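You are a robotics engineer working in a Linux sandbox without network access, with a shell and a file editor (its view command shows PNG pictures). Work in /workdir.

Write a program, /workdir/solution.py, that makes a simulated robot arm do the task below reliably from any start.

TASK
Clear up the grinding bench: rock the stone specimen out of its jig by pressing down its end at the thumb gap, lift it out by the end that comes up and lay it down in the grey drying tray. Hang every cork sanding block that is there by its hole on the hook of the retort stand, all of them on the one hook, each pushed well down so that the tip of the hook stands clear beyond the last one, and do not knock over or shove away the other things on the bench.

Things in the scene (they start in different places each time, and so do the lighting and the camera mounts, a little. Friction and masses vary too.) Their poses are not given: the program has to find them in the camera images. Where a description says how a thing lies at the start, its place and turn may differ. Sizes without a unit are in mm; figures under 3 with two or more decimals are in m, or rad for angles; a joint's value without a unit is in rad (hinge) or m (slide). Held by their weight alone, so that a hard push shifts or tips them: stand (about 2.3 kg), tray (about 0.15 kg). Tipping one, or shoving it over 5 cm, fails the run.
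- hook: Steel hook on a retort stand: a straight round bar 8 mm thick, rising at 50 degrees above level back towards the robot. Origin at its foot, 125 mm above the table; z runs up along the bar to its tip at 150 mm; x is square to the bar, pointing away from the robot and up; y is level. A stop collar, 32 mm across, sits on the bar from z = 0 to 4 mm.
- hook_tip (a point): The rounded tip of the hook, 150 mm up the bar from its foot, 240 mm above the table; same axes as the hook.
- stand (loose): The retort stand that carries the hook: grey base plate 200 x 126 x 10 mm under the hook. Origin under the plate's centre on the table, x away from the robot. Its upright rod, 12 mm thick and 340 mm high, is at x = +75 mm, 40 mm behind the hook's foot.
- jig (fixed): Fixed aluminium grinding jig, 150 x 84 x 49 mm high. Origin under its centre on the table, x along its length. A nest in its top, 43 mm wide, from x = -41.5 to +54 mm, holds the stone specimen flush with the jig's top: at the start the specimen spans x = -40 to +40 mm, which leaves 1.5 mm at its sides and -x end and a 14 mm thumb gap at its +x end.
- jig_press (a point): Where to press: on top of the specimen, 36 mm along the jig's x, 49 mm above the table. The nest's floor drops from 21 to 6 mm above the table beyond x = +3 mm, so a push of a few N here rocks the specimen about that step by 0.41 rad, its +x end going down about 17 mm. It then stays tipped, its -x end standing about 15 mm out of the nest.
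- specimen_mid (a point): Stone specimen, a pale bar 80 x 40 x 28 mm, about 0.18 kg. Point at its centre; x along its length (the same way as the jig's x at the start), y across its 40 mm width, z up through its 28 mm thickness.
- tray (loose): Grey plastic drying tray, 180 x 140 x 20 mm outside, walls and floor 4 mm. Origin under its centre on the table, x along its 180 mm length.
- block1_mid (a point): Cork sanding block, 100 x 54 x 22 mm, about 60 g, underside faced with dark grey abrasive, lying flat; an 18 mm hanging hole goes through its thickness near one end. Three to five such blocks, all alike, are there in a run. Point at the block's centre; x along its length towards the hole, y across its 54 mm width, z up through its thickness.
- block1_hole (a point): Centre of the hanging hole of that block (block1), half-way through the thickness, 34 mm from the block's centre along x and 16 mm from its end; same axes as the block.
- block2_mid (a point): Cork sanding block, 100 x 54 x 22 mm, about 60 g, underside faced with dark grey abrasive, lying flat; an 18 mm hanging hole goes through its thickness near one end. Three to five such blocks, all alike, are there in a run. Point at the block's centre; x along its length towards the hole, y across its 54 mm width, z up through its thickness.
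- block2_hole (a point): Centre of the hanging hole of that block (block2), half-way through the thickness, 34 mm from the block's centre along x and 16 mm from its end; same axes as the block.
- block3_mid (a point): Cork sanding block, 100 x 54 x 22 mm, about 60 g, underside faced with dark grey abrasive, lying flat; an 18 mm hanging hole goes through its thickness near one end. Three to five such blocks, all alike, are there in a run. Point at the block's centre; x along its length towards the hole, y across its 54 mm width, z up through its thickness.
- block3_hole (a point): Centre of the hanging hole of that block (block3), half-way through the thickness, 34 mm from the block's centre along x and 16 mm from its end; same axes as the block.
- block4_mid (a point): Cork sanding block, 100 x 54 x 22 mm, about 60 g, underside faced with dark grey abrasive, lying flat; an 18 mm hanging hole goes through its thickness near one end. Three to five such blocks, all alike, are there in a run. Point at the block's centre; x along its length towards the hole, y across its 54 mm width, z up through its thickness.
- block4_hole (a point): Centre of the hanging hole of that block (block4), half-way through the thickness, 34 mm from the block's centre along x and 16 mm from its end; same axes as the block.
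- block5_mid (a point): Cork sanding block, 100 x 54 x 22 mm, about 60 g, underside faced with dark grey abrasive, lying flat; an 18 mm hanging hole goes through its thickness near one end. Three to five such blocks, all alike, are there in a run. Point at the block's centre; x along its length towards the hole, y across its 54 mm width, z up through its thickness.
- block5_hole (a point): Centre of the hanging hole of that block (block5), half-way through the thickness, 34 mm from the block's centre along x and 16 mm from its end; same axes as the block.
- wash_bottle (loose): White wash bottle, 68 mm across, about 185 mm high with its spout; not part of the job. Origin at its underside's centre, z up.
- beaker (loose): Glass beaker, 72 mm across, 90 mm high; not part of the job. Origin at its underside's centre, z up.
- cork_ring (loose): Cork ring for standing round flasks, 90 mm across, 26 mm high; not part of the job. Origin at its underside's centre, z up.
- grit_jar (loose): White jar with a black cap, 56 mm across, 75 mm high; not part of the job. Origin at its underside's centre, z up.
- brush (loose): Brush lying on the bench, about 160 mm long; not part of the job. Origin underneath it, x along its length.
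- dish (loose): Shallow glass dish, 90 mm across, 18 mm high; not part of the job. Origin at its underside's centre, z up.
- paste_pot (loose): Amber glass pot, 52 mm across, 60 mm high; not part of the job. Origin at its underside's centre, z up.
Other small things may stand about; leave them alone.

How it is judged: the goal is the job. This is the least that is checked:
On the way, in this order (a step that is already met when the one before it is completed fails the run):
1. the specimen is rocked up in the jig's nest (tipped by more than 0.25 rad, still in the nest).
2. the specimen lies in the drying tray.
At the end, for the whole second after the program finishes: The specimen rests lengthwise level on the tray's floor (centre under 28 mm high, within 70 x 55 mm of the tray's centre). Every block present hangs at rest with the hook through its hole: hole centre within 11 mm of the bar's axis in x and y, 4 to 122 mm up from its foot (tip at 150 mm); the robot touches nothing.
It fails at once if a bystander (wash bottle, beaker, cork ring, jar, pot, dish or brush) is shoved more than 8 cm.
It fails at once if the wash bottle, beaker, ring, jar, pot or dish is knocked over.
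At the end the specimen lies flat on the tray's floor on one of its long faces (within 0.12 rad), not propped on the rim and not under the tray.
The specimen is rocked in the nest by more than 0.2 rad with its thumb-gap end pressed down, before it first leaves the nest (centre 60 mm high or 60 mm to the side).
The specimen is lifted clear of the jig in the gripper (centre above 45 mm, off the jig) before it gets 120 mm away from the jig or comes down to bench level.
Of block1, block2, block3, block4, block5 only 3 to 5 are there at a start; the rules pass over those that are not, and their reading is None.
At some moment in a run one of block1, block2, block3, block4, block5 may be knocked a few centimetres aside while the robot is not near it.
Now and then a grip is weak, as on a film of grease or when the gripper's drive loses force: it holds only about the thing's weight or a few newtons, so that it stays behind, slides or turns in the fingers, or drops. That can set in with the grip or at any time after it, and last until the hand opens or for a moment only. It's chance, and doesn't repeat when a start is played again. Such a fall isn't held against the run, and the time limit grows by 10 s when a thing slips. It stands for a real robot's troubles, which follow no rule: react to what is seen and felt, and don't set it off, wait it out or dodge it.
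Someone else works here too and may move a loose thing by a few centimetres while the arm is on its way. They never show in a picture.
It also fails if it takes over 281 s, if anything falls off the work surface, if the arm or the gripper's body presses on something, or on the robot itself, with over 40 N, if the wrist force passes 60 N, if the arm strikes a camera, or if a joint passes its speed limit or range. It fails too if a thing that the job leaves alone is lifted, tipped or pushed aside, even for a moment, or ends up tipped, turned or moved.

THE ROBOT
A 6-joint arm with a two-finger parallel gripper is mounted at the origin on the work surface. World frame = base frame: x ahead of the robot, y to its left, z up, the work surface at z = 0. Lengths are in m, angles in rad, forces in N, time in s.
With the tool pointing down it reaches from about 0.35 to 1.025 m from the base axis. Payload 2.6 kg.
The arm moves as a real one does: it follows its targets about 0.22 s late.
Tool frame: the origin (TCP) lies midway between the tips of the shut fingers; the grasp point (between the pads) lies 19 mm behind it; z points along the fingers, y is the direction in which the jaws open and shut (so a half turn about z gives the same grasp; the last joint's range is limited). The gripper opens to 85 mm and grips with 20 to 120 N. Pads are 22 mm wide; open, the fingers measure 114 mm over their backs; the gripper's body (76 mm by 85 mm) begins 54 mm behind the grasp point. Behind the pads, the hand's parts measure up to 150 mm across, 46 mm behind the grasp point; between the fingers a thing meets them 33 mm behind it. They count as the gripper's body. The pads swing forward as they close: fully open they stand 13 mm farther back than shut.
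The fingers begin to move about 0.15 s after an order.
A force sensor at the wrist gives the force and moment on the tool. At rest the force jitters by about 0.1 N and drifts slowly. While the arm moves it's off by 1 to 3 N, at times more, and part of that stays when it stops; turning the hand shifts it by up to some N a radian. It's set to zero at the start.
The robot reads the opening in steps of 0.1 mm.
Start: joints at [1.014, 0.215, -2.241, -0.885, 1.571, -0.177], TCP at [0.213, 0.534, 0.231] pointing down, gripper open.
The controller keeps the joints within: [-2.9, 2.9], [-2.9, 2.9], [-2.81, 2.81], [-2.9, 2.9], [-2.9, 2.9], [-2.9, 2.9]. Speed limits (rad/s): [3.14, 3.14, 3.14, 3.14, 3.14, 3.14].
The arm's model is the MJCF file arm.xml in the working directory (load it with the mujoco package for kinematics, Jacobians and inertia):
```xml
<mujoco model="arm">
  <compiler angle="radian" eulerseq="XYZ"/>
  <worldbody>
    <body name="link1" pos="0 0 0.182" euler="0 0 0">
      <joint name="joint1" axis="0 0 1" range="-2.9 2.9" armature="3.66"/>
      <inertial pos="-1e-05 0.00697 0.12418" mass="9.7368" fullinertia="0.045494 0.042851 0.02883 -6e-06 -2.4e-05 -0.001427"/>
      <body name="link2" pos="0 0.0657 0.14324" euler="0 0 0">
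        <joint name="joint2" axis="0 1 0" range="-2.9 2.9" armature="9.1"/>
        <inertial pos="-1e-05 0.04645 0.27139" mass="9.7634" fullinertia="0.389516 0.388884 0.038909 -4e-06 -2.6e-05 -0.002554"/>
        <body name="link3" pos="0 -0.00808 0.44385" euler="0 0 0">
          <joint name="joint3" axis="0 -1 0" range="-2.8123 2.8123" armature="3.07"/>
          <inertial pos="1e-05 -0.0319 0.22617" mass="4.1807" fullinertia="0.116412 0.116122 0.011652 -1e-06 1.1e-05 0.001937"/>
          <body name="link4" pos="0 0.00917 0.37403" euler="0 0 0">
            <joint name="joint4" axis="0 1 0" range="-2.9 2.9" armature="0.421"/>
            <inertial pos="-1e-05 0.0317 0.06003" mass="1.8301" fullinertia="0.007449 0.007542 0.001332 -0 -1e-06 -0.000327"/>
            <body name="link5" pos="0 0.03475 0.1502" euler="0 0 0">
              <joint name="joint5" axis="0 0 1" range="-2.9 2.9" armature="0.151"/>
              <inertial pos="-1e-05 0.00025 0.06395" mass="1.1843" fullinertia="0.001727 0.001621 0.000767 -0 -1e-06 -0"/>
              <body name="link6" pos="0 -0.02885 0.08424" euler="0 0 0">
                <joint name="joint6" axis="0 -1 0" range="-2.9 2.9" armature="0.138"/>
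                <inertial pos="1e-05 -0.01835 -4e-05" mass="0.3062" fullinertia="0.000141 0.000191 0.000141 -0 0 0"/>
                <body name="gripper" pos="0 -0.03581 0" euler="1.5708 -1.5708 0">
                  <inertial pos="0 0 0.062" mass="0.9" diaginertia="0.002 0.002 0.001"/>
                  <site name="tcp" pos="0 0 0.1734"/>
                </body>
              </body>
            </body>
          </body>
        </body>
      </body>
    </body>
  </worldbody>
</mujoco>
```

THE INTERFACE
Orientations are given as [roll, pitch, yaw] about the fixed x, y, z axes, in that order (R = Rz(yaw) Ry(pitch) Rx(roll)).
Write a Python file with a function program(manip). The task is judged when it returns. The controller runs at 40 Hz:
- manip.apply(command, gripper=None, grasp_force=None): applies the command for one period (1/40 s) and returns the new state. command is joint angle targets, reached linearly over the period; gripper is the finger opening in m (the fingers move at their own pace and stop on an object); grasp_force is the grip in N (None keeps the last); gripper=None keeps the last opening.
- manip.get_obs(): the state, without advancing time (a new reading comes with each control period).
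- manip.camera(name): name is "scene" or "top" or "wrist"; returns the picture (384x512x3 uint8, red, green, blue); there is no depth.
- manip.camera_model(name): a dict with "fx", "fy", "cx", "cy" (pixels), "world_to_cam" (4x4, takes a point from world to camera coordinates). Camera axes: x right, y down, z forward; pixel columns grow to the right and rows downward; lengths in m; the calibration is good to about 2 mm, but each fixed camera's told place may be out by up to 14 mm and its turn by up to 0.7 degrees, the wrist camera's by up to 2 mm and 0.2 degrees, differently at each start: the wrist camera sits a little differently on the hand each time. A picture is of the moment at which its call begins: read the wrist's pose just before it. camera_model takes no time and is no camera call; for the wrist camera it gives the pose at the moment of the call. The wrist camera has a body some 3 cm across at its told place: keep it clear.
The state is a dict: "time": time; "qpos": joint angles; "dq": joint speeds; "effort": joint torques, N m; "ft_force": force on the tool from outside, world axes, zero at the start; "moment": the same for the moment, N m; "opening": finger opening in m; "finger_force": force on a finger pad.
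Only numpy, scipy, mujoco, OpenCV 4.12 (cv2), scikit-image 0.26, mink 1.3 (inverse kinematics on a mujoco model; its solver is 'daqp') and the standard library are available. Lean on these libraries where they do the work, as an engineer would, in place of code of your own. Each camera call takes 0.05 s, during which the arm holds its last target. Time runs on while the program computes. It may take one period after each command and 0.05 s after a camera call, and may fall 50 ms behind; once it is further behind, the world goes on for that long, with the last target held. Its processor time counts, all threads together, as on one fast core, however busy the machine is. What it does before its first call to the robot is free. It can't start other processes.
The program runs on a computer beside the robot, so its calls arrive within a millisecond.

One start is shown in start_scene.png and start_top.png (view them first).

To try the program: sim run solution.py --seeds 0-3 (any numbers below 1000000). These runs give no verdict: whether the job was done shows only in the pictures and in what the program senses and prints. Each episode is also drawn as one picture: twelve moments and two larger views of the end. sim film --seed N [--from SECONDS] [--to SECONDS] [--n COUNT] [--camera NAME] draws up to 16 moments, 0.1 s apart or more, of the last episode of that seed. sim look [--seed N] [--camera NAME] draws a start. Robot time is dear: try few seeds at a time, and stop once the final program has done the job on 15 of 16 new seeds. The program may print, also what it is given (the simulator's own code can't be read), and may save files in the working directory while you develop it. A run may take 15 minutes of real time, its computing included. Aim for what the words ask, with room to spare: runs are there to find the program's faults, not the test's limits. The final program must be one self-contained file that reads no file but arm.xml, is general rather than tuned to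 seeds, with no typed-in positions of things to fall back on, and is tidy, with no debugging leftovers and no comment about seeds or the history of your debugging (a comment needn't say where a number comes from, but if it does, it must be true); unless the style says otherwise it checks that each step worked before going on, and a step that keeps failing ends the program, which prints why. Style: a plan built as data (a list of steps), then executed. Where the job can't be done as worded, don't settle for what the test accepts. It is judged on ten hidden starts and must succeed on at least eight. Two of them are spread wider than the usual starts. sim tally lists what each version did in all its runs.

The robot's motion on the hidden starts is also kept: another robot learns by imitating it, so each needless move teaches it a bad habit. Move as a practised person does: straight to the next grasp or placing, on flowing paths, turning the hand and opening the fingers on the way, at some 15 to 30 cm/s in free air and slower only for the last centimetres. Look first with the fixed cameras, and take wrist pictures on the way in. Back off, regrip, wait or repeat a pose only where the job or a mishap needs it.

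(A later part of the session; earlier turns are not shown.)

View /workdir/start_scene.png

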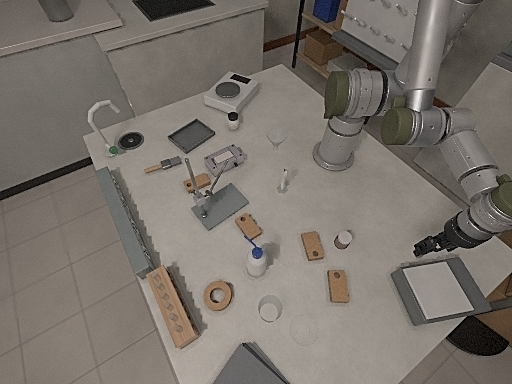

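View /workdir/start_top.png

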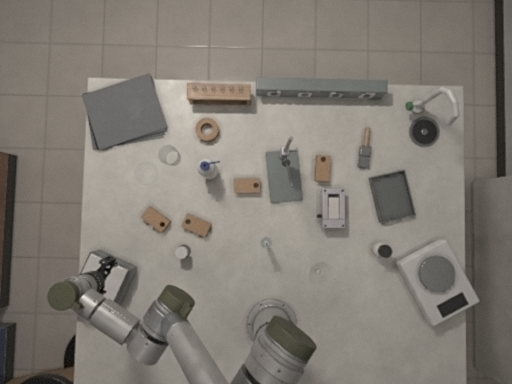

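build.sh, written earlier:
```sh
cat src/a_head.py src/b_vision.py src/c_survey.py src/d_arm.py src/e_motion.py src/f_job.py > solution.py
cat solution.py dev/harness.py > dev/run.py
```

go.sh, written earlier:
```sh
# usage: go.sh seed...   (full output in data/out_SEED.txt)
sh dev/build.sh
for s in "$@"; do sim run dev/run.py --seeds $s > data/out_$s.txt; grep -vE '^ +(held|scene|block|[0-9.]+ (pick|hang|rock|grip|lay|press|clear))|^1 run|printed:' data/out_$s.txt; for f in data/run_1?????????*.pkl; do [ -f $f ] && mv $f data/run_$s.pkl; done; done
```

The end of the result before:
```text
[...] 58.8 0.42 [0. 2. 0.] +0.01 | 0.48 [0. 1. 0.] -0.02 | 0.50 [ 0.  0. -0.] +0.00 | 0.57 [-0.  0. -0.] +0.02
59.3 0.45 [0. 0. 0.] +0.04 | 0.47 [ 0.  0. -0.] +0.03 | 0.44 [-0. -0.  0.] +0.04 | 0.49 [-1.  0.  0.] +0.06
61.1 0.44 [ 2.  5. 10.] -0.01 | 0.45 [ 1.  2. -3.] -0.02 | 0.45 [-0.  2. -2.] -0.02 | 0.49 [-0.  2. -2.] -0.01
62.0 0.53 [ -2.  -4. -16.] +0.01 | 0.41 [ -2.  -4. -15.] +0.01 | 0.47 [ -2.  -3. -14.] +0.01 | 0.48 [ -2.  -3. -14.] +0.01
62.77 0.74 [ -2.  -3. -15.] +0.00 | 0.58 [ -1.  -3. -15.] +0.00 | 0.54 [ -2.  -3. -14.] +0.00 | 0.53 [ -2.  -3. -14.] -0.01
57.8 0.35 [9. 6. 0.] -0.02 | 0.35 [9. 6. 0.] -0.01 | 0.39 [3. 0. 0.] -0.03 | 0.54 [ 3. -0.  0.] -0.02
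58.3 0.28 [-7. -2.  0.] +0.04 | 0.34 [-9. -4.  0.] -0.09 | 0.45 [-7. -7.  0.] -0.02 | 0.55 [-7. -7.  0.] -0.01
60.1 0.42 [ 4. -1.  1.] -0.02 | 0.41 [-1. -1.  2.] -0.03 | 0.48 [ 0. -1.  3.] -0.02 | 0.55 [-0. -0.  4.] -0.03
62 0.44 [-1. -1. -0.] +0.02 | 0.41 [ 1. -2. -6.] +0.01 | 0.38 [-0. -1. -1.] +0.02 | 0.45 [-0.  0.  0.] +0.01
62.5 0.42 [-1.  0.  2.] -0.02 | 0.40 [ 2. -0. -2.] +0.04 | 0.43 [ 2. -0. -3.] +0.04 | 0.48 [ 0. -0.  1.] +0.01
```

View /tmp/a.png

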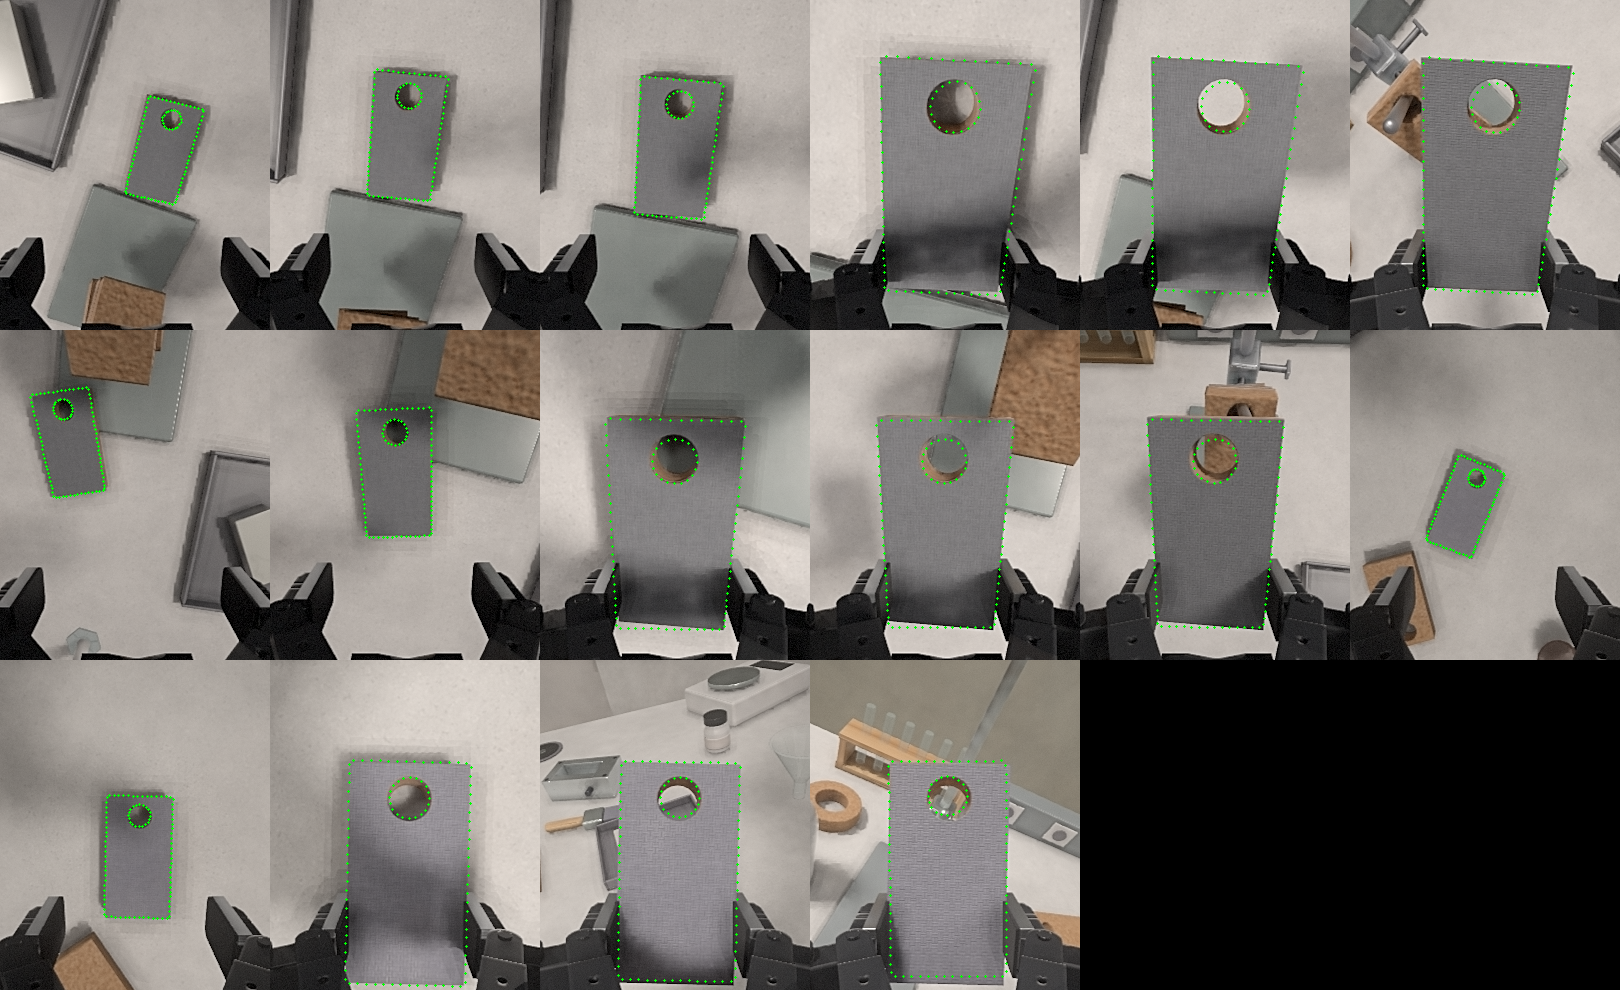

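```bash
cd /workdir && wc -l src/*.py && cat src/a_head.py src/b_vision.py
```

```bash
cd /workdir && cat src/f_job.py | head -420
```

```bash
cd /workdir && cat src/f_job.py | tail -n +421
```

```bash
cd /workdir && cat src/d_arm.py src/e_motion.py
```

```bash
cd /workdir && cat src/c_survey.py; cat dev/go.sh dev/build.sh dev/sub.py
```

```text
   77 src/a_head.py
  391 src/b_vision.py
  127 src/c_survey.py
  181 src/d_arm.py
  341 src/e_motion.py
  795 src/f_job.py
 1912 total
"""Clear the grinding bench: specimen from its jig to the tray, cork blocks onto the hook.

The fixed cameras give the layout; wrist pictures taken on the way in correct each move.
The job is a list of steps (make_plan) that execute() works through; every step checks its
own result. Poses are 4x4 matrices; lengths are in m, angles in rad.
"""
import itertools
from dataclasses import dataclass
from functools import cached_property

import cv2
import mujoco
import numpy as np
from scipy import ndimage, optimize

cv2.setNumThreads(1)


class Failed(Exception):
    """A step did not have the effect it should have had."""


# ---------------------------------------------------------------- geometry

def frame(x=0.0, y=0.0, z=0.0, roll=0.0, pitch=0.0, yaw=0.0):
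    pose, quat, matrix = np.eye(4), np.zeros(4), np.zeros(9)
    mujoco.mju_euler2Quat(quat, [roll, pitch, yaw], "XYZ")
    mujoco.mju_quat2Mat(matrix, quat)
    pose[:3, :3], pose[:3, 3] = matrix.reshape(3, 3), (x, y, z)
    return pose


def shifted(pose, offset):
    """The pose moved by an offset in world axes."""
    pose = pose.copy()
    pose[:3, 3] += offset
    return pose


def transform(pose, points):
    return np.asarray(points) @ pose[:3, :3].T + pose[:3, 3]


def distance(a, b):
    return np.linalg.norm(a[:3, 3] - b[:3, 3])


def turn(a, b):
    return np.arccos(np.clip((np.trace(a[:3, :3].T @ b[:3, :3]) - 1) / 2, -1, 1))


def smoothstep(s):
    s = np.clip(s, 0, 1)
    return s * s * (3 - 2 * s)


inv = np.linalg.inv
UP = np.array([0.0, 0.0, 1.0])
POINT_DOWN = frame(roll=np.pi)

BLOCK = np.array([0.100, 0.054, 0.022])
HOLE_X, HOLE_RADIUS = 0.034, 0.009
SPECIMEN = np.array([0.080, 0.040, 0.028])
JIG = np.array([0.150, 0.084, 0.049])
JIG_BOLT, BOLT_RADIUS = (0.066, 0.033), 0.0042
NEST_X, NEST_WIDTH = (-0.0415, 0.054), 0.043
NEST_STEP, ROCK_ANGLE = frame(0.003, 0, 0.021), 0.41
TRAY, TRAY_FLOOR = np.array([0.180, 0.140, 0.020]), 0.004
PLATE = np.array([0.200, 0.126, 0.010])
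ROD_X, ROD_RADIUS, ROD_HEIGHT = 0.075, 0.006, 0.340
HOOK = frame(0.035, 0, 0.125, pitch=np.radians(-40))
HOOK_LENGTH, HOOK_RADIUS, COLLAR = 0.150, 0.004, 0.004
POT_SHAPES = ((0.032, 0.090), (0.028, 0.075), (0.026, 0.060))            # radius, height
CORK_RING, DISH = (0.045, 0.022), (0.044, 0.018)
BOTTLE_CAP, BRUSH = 0.160, np.array([0.160, 0.045, 0.025])
BENCH = ((0.10, 0.90), (-0.70, 0.70))                                    # searched x and y range


# ---------------------------------------------------------------- vision

BLURS = (3, 3, 3, 1.5, 1.5, 1.5, 0.5, 0.5, 0.5)                          # in pixels, coarse to fine


class View:
    """One picture with its camera model."""

    def __init__(self, model, picture):
        self.picture = picture
        self.focal = np.array([model["fx"], model["fy"]])
        self.centre = np.array([model["cx"], model["cy"]])
        self.from_world = np.array(model["world_to_cam"])
        self.hidden = np.zeros(picture.shape[:2], np.uint8)

    @property
    def eye(self):
        return inv(self.from_world)[:3, 3]

    @cached_property
    def rgb(self):
        return cv2.GaussianBlur(self.picture.astype(np.float32), (0, 0), 0.6) + 8

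    @cached_property
    def light(self):
        """Log brightness, scaled so that a plain edge is a step of 1."""
        return np.log(cv2.cvtColor(self.rgb, cv2.COLOR_RGB2GRAY)) / 0.15

    @cached_property
    def warmth(self):
        """Log of red over blue, relative to the bench: 0 on anything grey, 2 or more on cork."""
        warmth = np.log(self.rgb[..., 0] / self.rgb[..., 2]) / 0.1
        return warmth - np.percentile(warmth[::6, ::6], 40)

    @cached_property
    def cork(self):
        return np.clip(self.warmth - 0.8, 0, 1)

    @cached_property
    def pallor(self):
        """Low on a block's abrasive face, against both the bench and cork."""
        return self.light + 0.5 * self.warmth

    @cached_property
    def stone(self):
        """High on the specimen: it is about as bright as the bench, but warmer than that and than metal."""
        return self.light + 5 * np.clip(cv2.blur(self.warmth, (3, 3)), -0.6, 0.3) - 4 * self.cork

    @cached_property
    def softened(self):
        """Light and warmth as two channels, by width of blur."""
        return {blur: cv2.GaussianBlur(np.dstack([self.light, self.warmth]), (0, 0), blur) for blur in set(BLURS)}

    def project(self, points):
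        local = transform(self.from_world, points)
        return self.focal * local[..., :2] / np.maximum(local[..., 2:], 1e-3) + self.centre

    def pixel_size(self, points):
        return transform(self.from_world, points)[..., 2] / self.focal[0]

    def on_plane(self, pixel, height):
        ray = self.from_world[:3, :3].T @ np.append((pixel - self.centre) / self.focal, 1)
        return self.eye + ray * (height - self.eye[2]) / ray[2]

    def sees(self, pixels):
        return sample(self.hidden, pixels[None], outside=1)[0] == 0

    def hide(self, points, margin):
        """Leave the convex hull of the points, widened by a margin in pixels, out of all fits."""
        hull = cv2.convexHull(np.clip(self.project(points), -2000, 2000).astype(np.int32))
        cv2.fillConvexPoly(self.hidden, hull, 1)
        cv2.polylines(self.hidden, [hull], True, 1, 2 * margin)

    def rectified(self, image, area, height, cell, outside=None):
        """The image laid on a level plane: rows run along x and columns along y."""
        x, y = np.meshgrid(np.arange(*area[0], cell), np.arange(*area[1], cell), indexing="ij")
        return sample(image, self.project(np.dstack([x, y, np.full_like(x, height)])), outside)


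def sample(image, pixels, outside=None):
    border = cv2.BORDER_REPLICATE if outside is None else cv2.BORDER_CONSTANT
    return cv2.remap(image, np.asarray(pixels, np.float32), None, cv2.INTER_LINEAR,
                     borderMode=border, borderValue=outside or 0)


# An outline is an array of edge points: position, direction, sideways offset, kind.
# The kind tells how the left of the edge (a ring's inside) compares with its right.
HIGHER, LOWER, DIFFERENT, DARK_LINE = 1, -1, 0, 2


def edge(start, end, kind, count, offset=0.0):
    start, end = np.array(start, float), np.array(end, float)
    points = start + np.outer((np.arange(count) + 0.5) / count, end - start)
    direction = (end - start) / np.linalg.norm(end - start)
    return np.hstack([points, np.tile([*direction, offset, kind], (count, 1))])


def rectangle(size, z, kind, spacing):
    corners = [(sx * size[0] / 2, sy * size[1] / 2, z) for sx, sy in ((1, -1), (1, 1), (-1, 1), (-1, -1))]
    return np.vstack([edge(a, b, kind, round(np.linalg.norm(np.subtract(a, b)) / spacing))
                      for a, b in zip(corners, np.roll(corners, -1, axis=0))])


def ring(x, y, z, radius, kind, count):
    return np.array([[x + radius * np.cos(a), y + radius * np.sin(a), z, -np.sin(a), np.cos(a), 0, 0, kind]
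                     for a in np.linspace(0, 2 * np.pi, count, endpoint=False)])


def bar(start, end, radius, count):
    return np.vstack([edge(start, end, DIFFERENT, count, side * radius) for side in (1, -1)])


def silhouette(size, pose, view):
    """Outline of a box about its centre, taking in the side faces that the camera sees."""
    outline = rectangle(size, size[2] / 2, HIGHER, 0.004)
    outward = np.cross(outline[:, 3:6], UP)
    facing = np.sum((transform(inv(pose), view.eye) - outline[:, :3]) * outward, axis=1) > 0
    outline[facing, 2] = -size[2] / 2 + 0.002
    return outline


def bolts(count):
    return np.vstack([ring(sx * JIG_BOLT[0], sy * JIG_BOLT[1], JIG[2], BOLT_RADIUS, LOWER, count)
                      for sx in (1, -1) for sy in (1, -1)])


def jig_from_afar():
    z, x, y = JIG[2], SPECIMEN[0] / 2, NEST_WIDTH / 2
    return np.vstack([bolts(6), edge((x, -y, z), (x, y, z), HIGHER, 8),
                      edge((NEST_X[1], -y, z), (NEST_X[1], y, z), LOWER, 8),
                      edge((NEST_X[0], -y, z), (NEST_X[0], y, z), DARK_LINE, 4),
                      edge((-x, y, z), (x, y, z), DARK_LINE, 8), edge((-x, -y, z), (x, -y, z), DARK_LINE, 8)])


JIG_FAR = jig_from_afar()
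JIG_RIM = rectangle(JIG, JIG[2], DIFFERENT, 0.012)
JIG_NEAR = np.vstack([bolts(16), rectangle(SPECIMEN, JIG[2], HIGHER, 0.005)])
TRAY_RIM = rectangle(TRAY, TRAY[2], LOWER, 0.008)
PLATE_RIM = rectangle(PLATE, PLATE[2], LOWER, 0.008)
HOOK_BAR = bar(*transform(HOOK, [(0, 0, 0.02), (0, 0, HOOK_LENGTH)]), HOOK_RADIUS, 26)
HOOK_TIP = np.array([[*transform(HOOK, (0, 0, HOOK_LENGTH - HOOK_RADIUS)), *HOOK[:3, :3] @ (np.cos(a), np.sin(a), 0),
                      HOOK_RADIUS, DIFFERENT] for a in np.radians(np.arange(0, 360, 20))])
STAND = np.vstack([PLATE_RIM, HOOK_BAR, bar((ROD_X, 0, 0.15), (ROD_X, 0, ROD_HEIGHT), ROD_RADIUS, 14)])
STAND_NEAR = np.vstack([STAND, HOOK_TIP])
HOLE_RIM = ring(HOLE_X, 0, BLOCK[2] / 2, HOLE_RADIUS, LOWER, 20)
FLAT = {"x": 0.008, "y": 0.008, "yaw": 0.08}


def edge_pixels(view, outline, pose):
    """Where an outline's points fall in the picture, and the unit vectors to their right."""
    points = transform(pose, outline[:, :3])
    pixels = view.project(points)
    along = view.project(points + 1e-3 * outline[:, 3:6] @ pose[:3, :3].T) - pixels
    right = np.c_[-along[:, 1], along[:, 0]] / np.linalg.norm(along, axis=1, keepdims=True)
    return pixels + right * (outline[:, 6] / view.pixel_size(points))[:, None], right


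def fit(view, image, outline, pose, reach):
    """Move a pose within reach (per own axis) until the outline lies on the image's edges.

    Returns the pose and the outline's mean edge response, from -1 to 1 (0 if it is out of sight).
    """
    axes, span = list(reach), np.array(list(reach.values()))
    ticks = np.linspace(-1, 1, 9 if len(axes) <= 3 else 5)
    grid = np.array(list(itertools.product(ticks, repeat=len(axes))))
    while True:
        pixels, right = edge_pixels(view, outline, pose)
        seen = view.sees(pixels)
        if seen.sum() < 12:
            return pose, 0.0
        moved = np.array([edge_pixels(view, outline[seen], pose @ frame(**{axis: s / 10}))[0]
                          for axis, s in zip(axes, span)])
        pixels, right, kind = pixels[seen], right[seen], outline[seen, 7]
        slopes = 10 * (moved - pixels)
        step = (ticks[1] - ticks[0]) * np.linalg.norm(slopes, axis=2).mean(axis=1).max()
        blurred = cv2.GaussianBlur(image, (0, 0), step / 3) if step > 1.5 else image
        tried = (pixels + np.tensordot(grid, slopes, 1)).astype(np.float32)
        gap = (right * max(1.1, 0.6 * step)).astype(np.float32)
        lhs, rhs = sample(blurred, tried - gap), sample(blurred, tried + gap)
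        response = np.where(kind == DIFFERENT, np.abs(lhs - rhs), (lhs - rhs) * kind.astype(np.float32))
        if np.any(kind == DARK_LINE):
            response = np.where(kind == DARK_LINE, np.minimum(lhs, rhs) - sample(blurred, tried), response)
        scores = (response / (1 + np.abs(response))).mean(axis=1)
        pose = pose @ frame(**dict(zip(axes, grid[np.argmax(scores)] * span)))
        if step < 0.3:
            return pose, float(scores.max())
        span = span * (0.3 if len(axes) <= 3 else 0.5)


def edge_offsets(view, outline, pose, spread, reach):
    """Per outline point: its shift in pixels with each axis, the offset of the nearest colour edge, and a weight."""
    pixels, right = edge_pixels(view, outline, pose)
    moved = np.array([edge_pixels(view, outline, pose @ frame(**{axis: s / 10}))[0] for axis, s in spread.items()])
    offsets = np.arange(-reach - 0.75, reach + 0.8, 0.25)
    colours = sample(view.rgb, pixels[:, None] + right[:, None] * offsets[:, None])
    steps = colours[:, 6:] - colours[:, :-6]
    contrast = np.hypot(steps.mean(axis=2), 2 * (steps[..., 0] - steps[..., 2]))
    return np.c_[10 * np.sum((moved - pixels) * right, axis=2).T, offsets[3:-3][np.argmax(contrast, axis=1)],
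                 np.tanh(contrast.max(axis=1) / 20) * view.sees(pixels) / 0.6]


def polish(sights, pose, spread):
    """Sub-pixel refinement of a pose in (view, outline) pairs; spread is how far off each axis may be."""
    start, change = pose, np.zeros(len(spread))
    for reach in (3.5, 2.0):
        rows = np.vstack([edge_offsets(view, outline, pose, spread, reach) for view, outline in sights])
        system = np.vstack([rows[:, :-2] * rows[:, -1:], np.eye(len(change))])
        wanted = np.r_[(rows[:, -2] + rows[:, :-2] @ change) * rows[:, -1], np.zeros(len(change))]
        change = optimize.least_squares(lambda x: system @ x - wanted, change, lambda x: system, loss="soft_l1", xtol=1e-3).x
        pose = start @ frame(**{axis: s * c for (axis, s), c in zip(spread.items(), change)})
    return pose


def peaks(score, count, spacing):
    """The best local maxima of a score map, as index pairs."""
    spots = np.argwhere(score == cv2.dilate(score, np.ones((spacing, spacing), np.uint8)))
    return spots[np.argsort(-score[tuple(spots.T)])[:count]]


def search(view, image, outline, yaws, count, area=BENCH, cell=0.004):
    """Look for a level outline anywhere in an area; returns (pose, score) pairs, best first."""
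    flat = view.rectified(image, area, outline[0, 2], cell)
    flat = np.tanh((flat - cv2.GaussianBlur(flat, (0, 0), 3)) / 0.6)
    flat *= view.rectified(view.hidden, area, outline[0, 2], cell, outside=1) == 0
    half = int(np.linalg.norm(outline[:, :2], axis=1).max() / cell) + 3
    line = outline[:, 7] == DARK_LINE
    right = np.cross(outline[:, 3:6], UP) * cell
    spots = np.vstack([outline[:, :3] - right, outline[:, :3] + right, outline[:, :3]])
    weights = np.r_[np.where(line, 0.5, outline[:, 7]), np.where(line, 0.5, -outline[:, 7]), -1.0 * line]
    maps = []
    for yaw in yaws:
        kernel = np.zeros((2 * half + 1, 2 * half + 1), np.float32)
        cells = np.round(transform(frame(yaw=yaw), spots)[:, :2] / cell).astype(int) + half
        np.add.at(kernel, tuple(cells.T), weights)
        maps.append(cv2.filter2D(flat, -1, kernel, borderType=cv2.BORDER_CONSTANT))
    maps = np.array(maps)
    found = [fit(view, image, outline, frame(area[0][0] + i * cell, area[1][0] + j * cell,
                                             yaw=yaws[np.argmax(maps[:, i, j])]), FLAT)
             for i, j in peaks(maps.max(axis=0), count, 15)]
    return sorted(found, key=lambda item: -item[1])


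def around(pose, radius):
    return [(c - radius, c + radius) for c in pose[:2, 3]]


def cork_patches(view, area, cell=0.004):
    """Rough poses of level cork patches the size of a block."""
    flat = view.rectified(view.cork, area, BLOCK[2], cell)
    if not np.any(flat > 0.5):
        return []
    half = int((np.hypot(*BLOCK[:2]) / 2 + 0.014) / cell)
    u, v = np.mgrid[-half:half + 1, -half:half + 1] * cell
    yaws, maps = np.radians(np.arange(0, 180, 10)), []
    for yaw in yaws:
        beyond = np.maximum(np.abs(u * np.cos(yaw) + v * np.sin(yaw)) - BLOCK[0] / 2,
                            np.abs(v * np.cos(yaw) - u * np.sin(yaw)) - BLOCK[1] / 2)
        inside, border = beyond < 0, (beyond > 0.003) & (beyond < 0.012)
        maps.append(cv2.filter2D(flat, -1, inside / inside.sum() - border / border.sum()))
    maps = np.array(maps)
    best = maps.max(axis=0)
    return [frame(area[0][0] + i * cell, area[1][0] + j * cell, BLOCK[2] / 2, yaw=yaws[np.argmax(maps[:, i, j])])
            for i, j in peaks(best, 8, int(0.08 / cell) | 1) if best[i, j] > 0.6]


@dataclass(eq=False)
class Block:
    pose: np.ndarray                        # z is up whichever face is up
    fallen: bool = False                    # a fallen block may lie propped up, or on top of something
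    overturned: bool = False

    def outline(self, view, pose):
        return rectangle(BLOCK, BLOCK[2] / 2, LOWER, 0.004) if self.overturned else silhouette(BLOCK, pose, view)

    def fit(self, view, pose, reach):
        return fit(view, view.pallor if self.overturned else view.warmth, self.outline(view, pose), pose, reach)

    def polish(self, views, pose, spread):
        return polish([(view, np.vstack([self.outline(view, pose), HOLE_RIM, HOLE_RIM])) for view in views], pose, spread)


def find_blocks(view, area=BENCH):
    """The blocks that lie flat on the bench, cork side up."""
    blocks = []
    for pose in cork_patches(view, area):
        pose, score = Block(pose).fit(view, pose, {**FLAT, "yaw": 0.15})
        ends = [pose, pose @ frame(yaw=np.pi)]
        holes = [fit(view, view.light, HOLE_RIM, end, {"x": 0.002, "y": 0.002})[1] for end in ends]
        if score > 0.35 and max(holes) > 0.25 and max(holes) - min(holes) > 0.1:
            blocks.append(Block(ends[np.argmax(holes)]))
    return blocks


# ---------------------------------------------------------------- things that have fallen

SCATTER = np.random.default_rng(1).standard_normal((len(BLURS), 500, 6))
POSE_AXES = ("x", "y", "z", "roll", "pitch", "yaw")
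RESTING = {"x": 0.005, "y": 0.005, "z": 0.002, "yaw": 0.08}
PROPPED = {**RESTING, "z": 0.008, "roll": 0.1, "pitch": 0.1}


def box_edges(size, pose, view):
    """Outline of all the edges of a box that face the camera."""
    eye, edges = transform(inv(pose), view.eye), []
    for along, signs in itertools.product(range(3), itertools.product((1, -1), repeat=2)):
        corner = np.insert(signs, along, 0) * size / 2
        if np.any((np.sign(corner) * eye > size / 2)):
            half = np.eye(3)[along] * size / 2
            edges.append(edge(corner - half, corner + half, DIFFERENT, round(size[along] / 0.007)))
    return np.vstack(edges)


def edge_strength(view, outline, pose, changes=np.zeros((1, 6)), blur=BLURS[-1]):
    """Mean colour step across an outline, less that along it, for each of some small changes of its pose."""
    pixels, right = edge_pixels(view, outline, pose)
    seen = view.sees(pixels)
    if seen.mean() < 0.6:
        return np.zeros(len(changes))
    pixels, gap = pixels[seen], right[seen] * (0.9 + blur)
    slopes = [1e3 * (edge_pixels(view, outline[seen], pose @ frame(**{axis: 1e-3}))[0] - pixels) for axis in POSE_AXES]
    tried = pixels + np.tensordot(changes, slopes, 1)
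    across, along = [np.abs(sample(view.softened[blur], tried + d) - sample(view.softened[blur], tried - d)) @ np.ones(2)
                     for d in (gap, gap[:, ::-1] * (1, -1))]
    return (across / (0.5 + across) - along / (0.5 + along)).mean(axis=1)


def fit_box(views, size, pose, reach):
    """Fit a box in several pictures at once; the score is that of the second best, 0 unless two show it."""
    spread = np.diag([reach.get(axis, 1e-5) for axis in POSE_AXES])
    for blur, scatter in zip(BLURS, SCATTER):
        changes = scatter @ spread
        scores = [edge_strength(view, box_edges(size, pose, view), pose, changes, blur) for view in views]
        if np.count_nonzero(np.array(scores)[:, 0]) < 2:
            return pose, 0.0
        best = changes[np.argsort(-sum(scores))[:30]]
        pose, spread = pose @ frame(*best.mean(axis=0)), 1.2 * np.linalg.cholesky(np.cov(best.T)).T
    return pose, sorted(edge_strength(view, box_edges(size, pose, view), pose)[0] for view in views)[-2]


def resting_boxes(views, image, kind, size, floors, area, count=3):
    """Rough centre poses of a box of an upright size, by its top face in one of the last view's images."""
    yaws = np.radians(np.arange(0, 180, 10))
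    return [shifted(pose, (floor + size[2] / 2) * UP) for floor in floors
            for pose, score in search(views[-1], image, rectangle(size, floor + size[2], kind, 0.004), yaws, count, area, 0.003)
            if score > 0.15]


def faintest_side(views, pose, size):
    """The edge strength of the least distinct side of a box's top face, each side in the view that shows it best."""
    rim = rectangle(size, size[2] / 2, DIFFERENT, 0.002)
    sides = [rim[rim[:, 3:6] @ way > 0.9] for way in ((1, 0, 0), (0, 1, 0), (-1, 0, 0), (0, -1, 0))]
    nudges = np.eye(6)[:2].repeat(5, axis=0) * np.tile(np.linspace(-0.002, 0.002, 5), 2)[:, None]
    return min(max(edge_strength(view, side, pose, nudges).max() for view in views) for side in sides)


def top_face(view, image, pose, size):
    """An image's values on a grid over the inner part of a box's top face."""
    u, v = np.meshgrid(*[np.linspace(-0.38, 0.38, 9)] * 2)
    return sample(image, view.project(transform(pose, np.dstack([u, v, np.full_like(u, 0.5)]) * size)))


def find_fallen_blocks(views, area):
    """Blocks that lie on a broad face, either way up and maybe propped, and show in two wrist pictures."""
    view, found = views[-1], []
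    for overturned, image, kind in ((False, view.warmth, HIGHER), (True, view.pallor, LOWER)):
        for start in resting_boxes(views, image, kind, BLOCK, (0.003, 0.020), area):
            pose, score = fit_box(views, BLOCK, start, PROPPED)
            ends = [pose, pose @ frame(yaw=np.pi)]
            holes = [max(edge_strength(other, HOLE_RIM, end)[0] for other in views) for end in ends]
            if score > 0.3 and max(holes) > 0.14 and (top_face(view, view.cork, pose, BLOCK).mean() < 0.5) == overturned:
                block = Block(ends[np.argmax(holes)], True, overturned)
                for _ in range(3):
                    block.pose = block.polish(views, block.pose, PROPPED)
                found.append((score + max(holes), block))
    blocks = []
    for _, block in sorted(found, key=lambda item: -item[0]):
        if all(distance(block.pose, other.pose) > 0.02 for other in blocks):
            blocks.append(block)
    return blocks


def find_standing_blocks(views, area):
    """(pose, upright size) of what may be blocks standing on a narrow face, best first."""
    view, found = views[-1], []
    for size in (BLOCK[[0, 2, 1]], BLOCK[[1, 2, 0]]):
        for start in resting_boxes(views, view.warmth, HIGHER, size, (0.003,), area):
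            pose, score = fit_box(views, size, start, RESTING)
            if score > 0.33 and all(top_face(other, other.cork, pose, size).mean() > 0.8 for other in views[-2:]):
                found.append((score, pose, size))
    return [(pose, size) for _, pose, size in sorted(found, key=lambda item: -item[0])]
```

```text

# ---------------------------------------------------------------- what is known about the bench

class Bench:
    """Poses of everything on the bench, kept up to date from the cameras."""

    def __init__(self, robot):
        top, scene = robot.look("top"), robot.look("scene")
        self.blocks = find_blocks(top)
        self.tray, offset = find_tray(top, scene)
        self.stand, offset = find_stand(top, scene, offset, [self.tray])
        self.jig = find_jig(top, scene, offset, [self.tray, self.stand])
        self.bystanders = find_bystanders(top, scene, offset, self.footprints())
        self.camera = frame(*scene.eye)
        self.stand_in_scene = fit(scene, scene.light, STAND, shifted(self.stand, offset), FLAT)[0]
        self.top_offset = np.zeros(3)       # from where the top camera puts things to where they are
        self.hook_seen = False              # whether the wrist camera has fixed the hook where it now is
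        self.block_count = len(self.blocks)
        self.hung = []                      # height on the hook of each block there
        self.stack_loose = False            # whether the last block hung may have stuck short of its place
        self.carried = None                 # the block in the hand, or the size of the specimen in it
        self.slips = 0                      # how often it has shifted there
        self.in_hand = None                 # pose in the tool frame of what is carried
        self.missed = []                    # tool poses at which a grasp has come to nothing
        self.vacated = []                   # poses from which blocks have been taken
        self.specimen = "flat"              # flat or tipped in the nest, lost, or its pose and upright size

    def footprints(self):
        return [(self.tray, TRAY), (self.stand, PLATE), (self.jig, JIG)] + [(b.pose, BLOCK) for b in self.blocks]

    def floor(self, pose):
        """Height of what a thing at this pose would rest on."""
        supports = ((self.jig, JIG, JIG[2]), (self.stand, PLATE, PLATE[2]), (self.tray, TRAY, TRAY_FLOOR))
        return next((height for at, size, height in supports if covers([(at, size)], 0)(pose[:3, 3])), 0.0)

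    def on_hook(self, height, twist=0.0):
        """Pose of a block with its hole so far up the hook, turned about it."""
        return self.stand @ HOOK @ frame(z=height, yaw=twist) @ frame(-HOLE_X)

    def things(self, without=()):
        """The obstacles, less some kinds or some blocks."""
        things = {"stand": [self.stand], "jig": [self.jig], "tray": [self.tray], "camera": [self.camera],
                  "block": [block.pose for block in self.blocks if block not in without],
                  "hung": [self.on_hook(height) for height in self.hung], **self.bystanders}
        return {name: poses for name, poses in things.items() if name not in without}

    def shift_all(self, offset):
        """Correct the top camera's error, as found by a close look at one thing."""
        self.top_offset += offset
        self.stand, self.tray, self.jig = [shifted(pose, offset) for pose in (self.stand, self.tray, self.jig)]
        for block in self.blocks:
            block.pose = shifted(block.pose, offset)
        self.bystanders = {name: [shifted(pose, offset) for pose in poses] for name, poses in self.bystanders.items()}

    def look_down(self, robot):
        """A top picture, with that camera's error taken out."""
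        top = robot.look("top")
        top.from_world = top.from_world @ frame(*-self.top_offset)
        return top

    def stand_moved(self, robot, tolerance=0.005):
        """Follow the stand with the scene camera; True if it is no longer where it was."""
        scene = robot.look("scene")
        scene.hidden |= cv2.dilate((scene.cork > 0.5).astype(np.uint8), np.ones((5, 5), np.uint8))
        was = self.stand_in_scene
        near, staying = fit(scene, scene.light, STAND, was, {"x": 0.006, "y": 0.006, "yaw": 0.02})
        far, going = fit(scene, scene.light, STAND, was, {"x": 0.045, "y": 0.045, "yaw": 0.25})
        print("     scene", (near - was)[:2, 3].round(4), round(staying, 2), (far - was)[:2, 3].round(4), round(going, 2))
        now, score = (far, going) if going > staying + 0.05 else (near, staying)
        shift = distance(now @ HOOK @ frame(z=HOOK_LENGTH), was @ HOOK @ frame(z=HOOK_LENGTH))
        if score < 0.35 or shift < tolerance:
            return False
        self.stand, self.stand_in_scene = self.stand @ inv(was) @ now, now
        self.hook_seen &= shift < 0.005
        return True

    def missing(self):
        return self.block_count - len(self.hung) - len(self.blocks)

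    def update_blocks(self, view):
        """Take in the blocks that lie flat in a picture; of those it does not show, keep as many as are left to hang."""
        if self.hung:
            view.hide(np.vstack([transform(self.on_hook(h), box_corners(BLOCK / 2 + 0.010)) for h in self.hung]), 1)
        fallen = [block for block in self.blocks if block.fallen]
        found = fallen + [block for block in find_blocks(view) if view.sees(view.project(block.pose[None, :3, 3]))[0]
                          and not self.floor(block.pose) and nearest(block.pose, fallen) > 0.04]
        unseen = [block for block in self.blocks if nearest(block.pose, found) > 0.02]
        unseen.sort(key=lambda block: -nearest(block.pose, [other for other in found if nearest(other.pose, self.blocks) > 0.02]))
        self.blocks = found
        self.blocks += unseen[:max(self.missing(), 0)]


def nearest(pose, blocks):
    return min((distance(pose, block.pose) for block in blocks), default=np.inf)


def ranked(robot, options):
    """Goals in order of cost, from (extra cost, goal) pairs; a narrow clearance counts against a goal."""
    start, costs = robot.posture, []
    for extra, goal in options:
        costs.append((extra + effort(start, goal.postures[0]) + cramped(goal.gap(robot.arm)), goal))
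    return [goal for _, goal in sorted(costs, key=lambda item: item[0])]


def cramped(gap):
    return 400 * max(0.014 - gap, 0) + 20 * (gap < 0)


def look_around(robot, bench):
    """Wrist pictures of the place where a thing was let go, from ever more sides; yields all taken so far."""
    robot.release(0.085)
    robot.await_opening(0.075)
    place = frame(*robot.let_go_at[:2], yaw=np.arctan2(robot.let_go_at[1], robot.let_go_at[0]))
    views = [robot.look("wrist")]
    for spot in ((0, 0.04, 0.20), (0, -0.04, 0.20), (-0.12, -0.04, 0.27), (-0.12, 0.04, 0.27), (0.08, 0, 0.30)):
        robot.arm.arrange(bench.things(), 0.085)
        poses = [place @ frame(*spot) @ frame(z=rise, yaw=yaw) @ frame(-0.06) @ POINT_DOWN
                 for yaw in np.radians(np.arange(0, 360, 30)) for rise in (0, 0.08, 0.16)]
        goals = ranked(robot, [(8 * pose[2, 3], goal) for pose in poses for goal in goals_for(robot.arm, Track.at(pose))])
        if goals:
            robot.follow(robot.plan(goals[:6]))
            robot.settle()
            views.append(robot.look("wrist"))
            if any(np.linalg.norm(view.eye - views[-1].eye) > 0.05 for view in views):
                yield views[-3:], around(shifted(place, place[:3, 0] * spot[0] / 2), 0.22)


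# ---------------------------------------------------------------- the specimen

PADS = frame(z=-0.011)                      # in the tool frame, what a slipping thing turns about
PRESS = frame(0.035, 0, JIG[2] - 0.009)
PRESS_SLIDE = 0.005                         # the pressed spot swings this far towards the thumb gap
FLUSH = frame(z=JIG[2] - SPECIMEN[2] / 2)
TIPPED = NEST_STEP @ frame(pitch=ROCK_ANGLE) @ inv(NEST_STEP) @ FLUSH
PINCH = frame(-0.018, 0, JIG[2] + 0.0015 - setback(SPECIMEN[1]))
SPECIMEN_TOP = rectangle(SPECIMEN, SPECIMEN[2] / 2, HIGHER, 0.004)
SPECIMEN_OPENING, SPECIMEN_FORCE = 0.056, 80


def sight_jig(view, guess):
    yaws = np.arctan2(guess[1, 0], guess[0, 0]) + np.radians([-6, -3, 0, 3, 6])
    jig, score = search(view, view.light, JIG_NEAR, yaws, 2, around(guess, 0.12), 0.002)[0]
    ends = [jig, jig @ frame(yaw=np.pi)]
    return ends[np.argmax([fit(view, view.light, JIG_FAR, end, {"x": 0.001})[1] for end in ends])], score


def specimen_guesses(views, area, bench):
    """(name, pose, size, reach) for the ways in which the specimen may lie, in the nest and outside it."""
    for name, place in (("flat", FLUSH), ("tipped", TIPPED)):
        yield name, bench.jig @ place, SPECIMEN, {"x": 0.003, "y": 0.001}
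    leaning = {"x": 0.006, "z": 0.003, "pitch": 0.12}
    for x, pitch in ((0.015, -0.37), (-0.004, 0.5)):
        yield None, bench.jig @ frame(x, 0, 0.048, pitch=pitch), SPECIMEN, leaning
    for x, pitch in ((0.024, -0.65), (0.031, -0.3), (0.037, 0.0), (0.042, 0.25)):
        yield None, bench.jig @ frame(x, 0, 0.047, pitch=pitch), SPECIMEN[::-1], leaning
    for size in (SPECIMEN, SPECIMEN[[0, 2, 1]], SPECIMEN[::-1]):
        for pose in resting_boxes(views, views[-1].stone, HIGHER, size, (0.003, JIG[2]), area, 5):
            if abs(pose[2, 3] - size[2] / 2 - bench.floor(pose)) < 0.008:
                yield None, pose, size, RESTING


def sight_specimen(views, area, bench):
    """Where the specimen is: "flat" or "tipped" in the nest, "lost", or its pose (x up its length) and size."""
    found = [(0.15, "lost")]
    for name, pose, size, reach in specimen_guesses(views, area, bench):
        pose, score = fit_box(views, size, pose, reach)
        mottle = min(np.std(top_face(view, view.light, pose, size)) for view in views)
        warmth = np.median([top_face(view, view.warmth, pose, size) for view in views[-2:]])
        if mottle < (1.2 if name else 0.4) and -0.15 < warmth < 1 and faintest_side(views, pose, size) > 0.08:
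            if size[2] > size[0]:
                pose, size = pose @ frame(yaw=np.pi * (pose[2, 0] > 0)) @ frame(pitch=-np.pi / 2), SPECIMEN
            pose = pose @ frame(yaw=np.pi * (pose[2, 0] < 0))
            found.append((score + 0.08 * bool(name), name or (pose, size)))
    print("     specimen", [(round(float(s), 2), w if isinstance(w, str) else w[0][:3, 3].round(3).tolist()) for s, w in sorted(found, key=lambda item: -item[0])[:4]])
    return max(found, key=lambda item: item[0])[1]


def recover_specimen(robot, bench):
    """Find the specimen after it has slipped."""
    for views, area in look_around(robot, bench):
        bench.specimen = sight_specimen(views, area, bench)
        if bench.specimen == "tipped" and bench.missed:
            bench.specimen = "flat"         # it could not be gripped so, and needs pressing again
        if bench.specimen != "lost":
            return
    raise Failed("the specimen is nowhere to be seen")


def rock_specimen(robot, bench):
    """Press the specimen's end at the thumb gap with the shut fingertips."""
    if bench.specimen == "lost" and not robot.held_width:
        recover_specimen(robot, bench)
    if bench.specimen != "flat":
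        return
    robot.release(0.0)
    robot.arm.arrange(bench.things(without=["jig"]), SPECIMEN_OPENING)
    slide = PRESS_SLIDE * bench.jig[:3, 0]
    options = []
    for yaw in (0, np.pi):
        above = shifted(bench.jig @ PRESS @ frame(yaw=yaw) @ POINT_DOWN, 0.012 * UP - slide)
        track = descent(above, 0.06).then(slide - 0.012 * UP, 0.035)
        options += [(yaw / 2, goal) for goal in goals_for(robot.arm, track, [1])]
    move = robot.plan(ranked(robot, options))

    for until in (0.19, 0.14):
        robot.follow(move, until=until)
        jig, score = sight_jig(robot.look("wrist"), bench.jig)
        if score > 0.3 and distance(jig, bench.jig) < 0.045:
            break
    else:
        robot.abandon(move, "the jig is not where the fixed cameras put it")
    aim = bench.jig
    bench.shift_all(jig[:3, 3] - aim[:3, 3])
    bench.jig = jig
    if turn(jig, aim) > 0.3:
        robot.abandon(move, "the jig's thumb gap is at its other end")
    robot.correct(move, jig @ inv(aim) @ move.goal.track.poses)
    robot.follow(move, until=0.075)
    view = robot.look("wrist")
    jig, score = fit(view, view.light, JIG_NEAR, bench.jig, {"x": 0.005, "y": 0.005, "yaw": 0.04})
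    if score < 0.3:
        robot.abandon(move, "the jig is not under the hand")
    robot.correct(move, jig @ inv(bench.jig) @ move.goal.track.poses)
    bench.jig = jig
    blocked = robot.follow(move, touch=(UP, 15))
    robot.settle(0.002)
    if blocked and robot.pose[2, 3] > JIG[2] - 0.005:
        raise Failed("the specimen did not give way")
    bench.specimen = "tipped"


def grip_specimen(robot, bench):
    """Grip the specimen by its raised end or, if it lies level outside the nest, by its middle."""
    if robot.held_width:
        return
    if bench.specimen == "tipped":
        pose, size, grasp, slope = bench.jig @ TIPPED, SPECIMEN, bench.jig @ PINCH, ROCK_ANGLE
    else:
        pose, size = bench.specimen
        slope = np.arctan2(pose[2, 0], pose[2, 2])
        x, y, z = transform(pose, (0.024 * (slope > 0.3), 0, 0))
        z = max(z - 0.005, bench.floor(pose) + 0.003 - setback(size[1]))
        grasp = frame(x, y, z, yaw=np.arctan2(-pose[0, 1], pose[1, 1]))
    pressing = robot.pose[2, 3] < JIG[2]
    robot.way_out = [(0.016 * UP, 0.15)] if pressing else []
    robot.arm.arrange(bench.things(without=["jig"] * bool(bench.floor(pose) == JIG[2])), SPECIMEN_OPENING)
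    tracks = [descent(grasp @ frame(yaw=yaw) @ POINT_DOWN, 0.06, start=JIG[2] + 0.016 if pressing else HOVER)
              for yaw in (0, np.pi)]
    move = robot.plan(ranked(robot, [(0, goal) for track in tracks for goal in goals_for(robot.arm, track, [1])]),
                      rise=not pressing)
    bench.specimen, robot.let_go_at = "lost", pose[:3, 3]
    bench.missed.append(grasp)
    robot.follow(move, until=move.left[0] - 0.004)
    robot.release(SPECIMEN_OPENING)
    if robot.follow(move, touch=(UP, 8)):
        raise Failed("the fingers landed on something")
    robot.settle()
    robot.grip(size[1], SPECIMEN_FORCE)
    bench.missed.clear()
    # A specimen too steep to be levelled by the wrist is let go leaning, so that it falls flat.
    bench.in_hand = inv(robot.pose) @ pose @ frame(pitch=max(slope - 0.7, 0))
    bench.carried = size
    robot.way_out = [(0.035 * UP, 0.10), (0.030 * UP, 0.2)]


def specimen_shows(view, outline, pose):
    return max(fit(view, image, outline, pose, {"x": 0.003, "y": 0.001, "z": 0.003})[1] for image in (view.light, view.stone))


def lay_in_tray(robot, bench):
    """Carry the specimen to the tray, levelling it on the way, and set it down."""
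    robot.arm.arrange(bench.things(), SPECIMEN_OPENING)
    size = bench.carried
    options = []
    for yaw in np.radians(np.arange(0, 360, 30)):
        rest = bench.tray @ frame(z=TRAY_FLOOR + size[2] / 2, yaw=yaw)
        above = shifted(rest, 0.006 * UP) @ inv(bench.in_hand)
        track = descent(above, 0.06, 0.018).then(-0.007 * UP, 0.018)
        options += [(abs(np.sin(yaw)), goal) for goal in goals_for(robot.arm, track, [1])]
    move = robot.plan(ranked(robot, options))

    top = rectangle(size, size[2] / 2, HIGHER, 0.004)
    for until in (0.18, 0.10):
        robot.follow(move, until=until)
        view, carried = robot.look("wrist"), robot.pose @ bench.in_hand
        level, *drooping = [specimen_shows(view, top, robot.pose @ PADS @ frame(pitch=pitch) @ inv(PADS) @ bench.in_hand)
                            for pitch in (0, -0.3, 0.3)]
        view.hide(transform(carried, box_corners(size / 2)), 5)
        tray, score = fit(view, view.light, TRAY_RIM, bench.tray, {"x": 0.05, "y": 0.05, "yaw": 0.2})
        if score > 0.3:
            aim, bench.tray = bench.tray, tray
            robot.arm.arrange(bench.things(), SPECIMEN_OPENING)
            robot.correct(move, frame(*(tray - aim)[:3, 3]) @ move.goal.track.poses, check=True)
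    print("     specimen held", round(level, 2), np.round(drooping, 2))
    if level < max(0.33, *drooping):        # it may have turned in the fingers, and reach the floor early
        move.slow_to(0.035)
    robot.follow(move, until=0.075)
    robot.follow(move, touch=(UP, 3.5))
    robot.settle()
    rest = move.goal.track.poses[-1] @ bench.in_hand
    rest[2, 3] = TRAY_FLOOR + size[2] / 2
    robot.release(SPECIMEN_OPENING)
    robot.await_opening(0.048)
    view = robot.look("wrist")
    rest, score = fit(view, view.light, top, rest, FLAT)
    print("     laid", round(score, 2), (inv(bench.tray) @ rest)[:3, 3].round(3))
    bench.carried = None
    if score < 0.45 or not lies_in_tray(bench, rest, size):
        recover_specimen(robot, bench)
        if bench.specimen in ("flat", "tipped") or not lies_in_tray(bench, *bench.specimen):
            raise Failed("the specimen does not lie flat in the tray")


def lies_in_tray(bench, pose, size):
    return abs(pose[2, 0]) < 0.1 and covers([(bench.tray, TRAY)], -0.004)(transform(pose, box_corners(size / 2))).all()


# ---------------------------------------------------------------- the blocks

BLOCK_OPENING, BLOCK_FORCE, TAMP_OPENING = 0.065, 70, 0.036
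ENTRY = HOOK_LENGTH + BLOCK[2] / 2 + 0.016  # height on the hook from which a block is slid on
ROLL_LIMIT = 2.82                           # a block that needs more of joint 6 than this is approached askew
WELL_DOWN = 0.068                           # the first blocks may be let go here: the next ones push them on
GRIPS = [                                   # distance from the hole, lean away from it, cost
    (0.068, -0.17, 0.0), (0.064, -0.10, 0.0), (0.055, 0.0, 0.1), (0.052, 0.26, 0.0), (0.070, 0.0, 0.3),
    (0.034, 0.0, 0.3), (0.020, -0.17, 0.5), (0.034, 0.35, 0.5)]
TAMP = frame(HOLE_X, 0, BLOCK[2] / 2 + 0.007, pitch=-0.75) @ POINT_DOWN


def grip_pose(back, lean):
    """The tool's pose on a block, camera towards the hole, fingertips just short of the underside."""
    z = 0.0035 - BLOCK[2] / 2 + 0.011 * abs(np.sin(lean)) - setback(BLOCK[1])
    return frame(HOLE_X - back, 0, z, pitch=-lean) @ POINT_DOWN


def hook_goals(robot, bench, grip, below, opening=BLOCK_OPENING):
    """(cost, goal) pairs for sliding a block in a grip down onto so many others, as far as the hand has room."""
    arm = robot.arm
    arm.arrange(bench.things(without=["hung"]), opening)
    seat = COLLAR + BLOCK[2] * (below + 0.5)
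    heights = np.linspace(ENTRY, seat, int((ENTRY - seat) / 0.006))
    speeds = np.select([heights > HOOK_LENGTH + 0.002, heights < seat + 0.008,
                        heights < max(bench.hung, default=0) + 0.035], [0.04, 0.025, 0.08], 0.12)
    least = np.searchsorted(-heights, -WELL_DOWN) + 1
    for wrist, twists in ((1, (0, -25, 25, -50, 50)), (-1, (0, -12, 12, -24, 24, -36, 36))):
        unwind = 1 - 0.65 * smoothstep((0.135 - heights) / 0.05) * (wrist > 0)
        for twist in np.radians(twists):
            poses = np.array([bench.on_hook(h, twist * share) @ grip for h, share in zip(heights, unwind)])
            for goal in goals_for(arm, Track(poses[:least], speeds[:least]), [wrist]):
                if goal.joints[0, 2] < -2.70 or any(arm.gap(joints) < 0.008 for joints in goal.joints[::-4]):
                    continue
                for deeper in goals_for(arm, Track(poses, speeds), [wrist]):
                    count = least + sum(1 for _ in itertools.takewhile(
                        lambda joints: arm.gap(joints) > 0.012, deeper.joints[least:]))
                    goal = Goal(Track(poses[:count], speeds[:count]), wrist, deeper.postures[:count], deeper.joints[:count])
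                yield 1.5 * abs(twist) + 0.024 * (len(poses) - len(goal.joints)) + 2.5 * (wrist < 0), goal


def from_the_side(arm, options):
    """The same goals, entered on a curve from either side so that the wrist camera sees the hook past the block."""
    s = np.linspace(1, 0, 8)[:-1]
    for cost, goal in options:
        entry = goal.track.poses[0]
        for side in (1, -1):
            curve = [shifted(entry, side * 0.075 * k * k * entry[:3, 1] + 0.006 * k * UP) for k in s]
            track = Track(np.array([*curve, *goal.track.poses]), np.r_[0.06 + 0.14 * s, goal.track.speeds])
            for longer in goals_for(arm, track, [goal.wrist]):
                if arm.gap(longer.joints[0]) > 0.012:
                    yield cost, longer


@dataclass
class Grasp:
    cost: float
    gap: float
    block: Block
    opening: float
    back: np.ndarray                        # the direction from which the hand comes
    goal: Goal


def grasp_goals(robot, bench, grips):
    """The grasps of each block in each way; a way is its cost, the grip, and the cost of going on from a posture."""
    arm, start = robot.arm, robot.posture
    tips = box_corners((0.011, BLOCK_OPENING / 2 + 0.008, 0), (0, 0, -setback(BLOCK[1])))
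    for block, (cost, grip, onward) in itertools.product(bench.blocks, grips):
        aim = block.pose @ grip
        aim = shifted(aim, max(0.003 - transform(aim, tips)[:, 2].min(), 0) * UP)
        back = block.pose[:3, 2] if abs(grip[0, 2]) < 0.4 else -aim[:3, 2]
        roll = arm.postures([aim], 1)[0, 5]
        beyond = abs(roll) - ROLL_LIMIT
        skews = [0.0] if beyond < 0 else np.sign(roll) * np.array([beyond, beyond + 2 * (ROLL_LIMIT - np.pi)])
        for skew, rise in itertools.product([skew for skew in skews if abs(skew) < 0.4], (0, 0.0055)):
            opening = BLOCK_OPENING + 0.03 * abs(skew) + 0.004 * block.fallen
            arm.arrange(bench.things(without=[block]), opening)
            pose = shifted(aim, rise * UP)
            pose[:3, :3] = frame(yaw=skew)[:3, :3] @ pose[:3, :3]
            track = descent(pose, 0.04, 0.035, back=back) if block.fallen else descent(pose, 0.08, 0.025, back=back)
            if abs(skew) > 0.08:            # one finger pushes the block's end round until it lies square to the jaws
                track = track.then(0.055 * skew * np.sign(grip[0, 3]) * block.pose[:3, 1], 0.06)
            missed = sum(distance(pose, other) < 0.012 for other in bench.missed)
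            for goal in goals_for(arm, track):
                gap = goal.gap(arm)
                yield Grasp(cost + 100 * rise + 5 * abs(skew) + 3 * missed - 6 * block.fallen + cramped(gap)
                            + effort(start, goal.postures[0]) + onward(goal.postures[0]), gap, block, opening, back, goal)


def grasps_for_hanging(robot, bench):
    """Grasps from which a block can go straight to the hook, best first."""
    def onward(hangs):
        # The way to the hook must be gone sooner or later. Far blocks go first while the hook is unseen.
        return lambda start: min(cost + effort(start, hang.postures[0]) for cost, hang in hangs) - (
            1.5 if bench.hook_seen else 2.5) * np.linalg.norm(start[:3] - hangs[0][1].postures[0, :3]) / SPEED

    grips = [(cost, grip_pose(back, lean)) for back, lean, cost in GRIPS]
    grips = [(cost, grip, list(hook_goals(robot, bench, grip, len(bench.hung)))) for cost, grip in grips]
    return sorted(grasp_goals(robot, bench, [(cost, grip, onward(hangs)) for cost, grip, hangs in grips if hangs]),
                  key=lambda grasp: grasp.cost)
```

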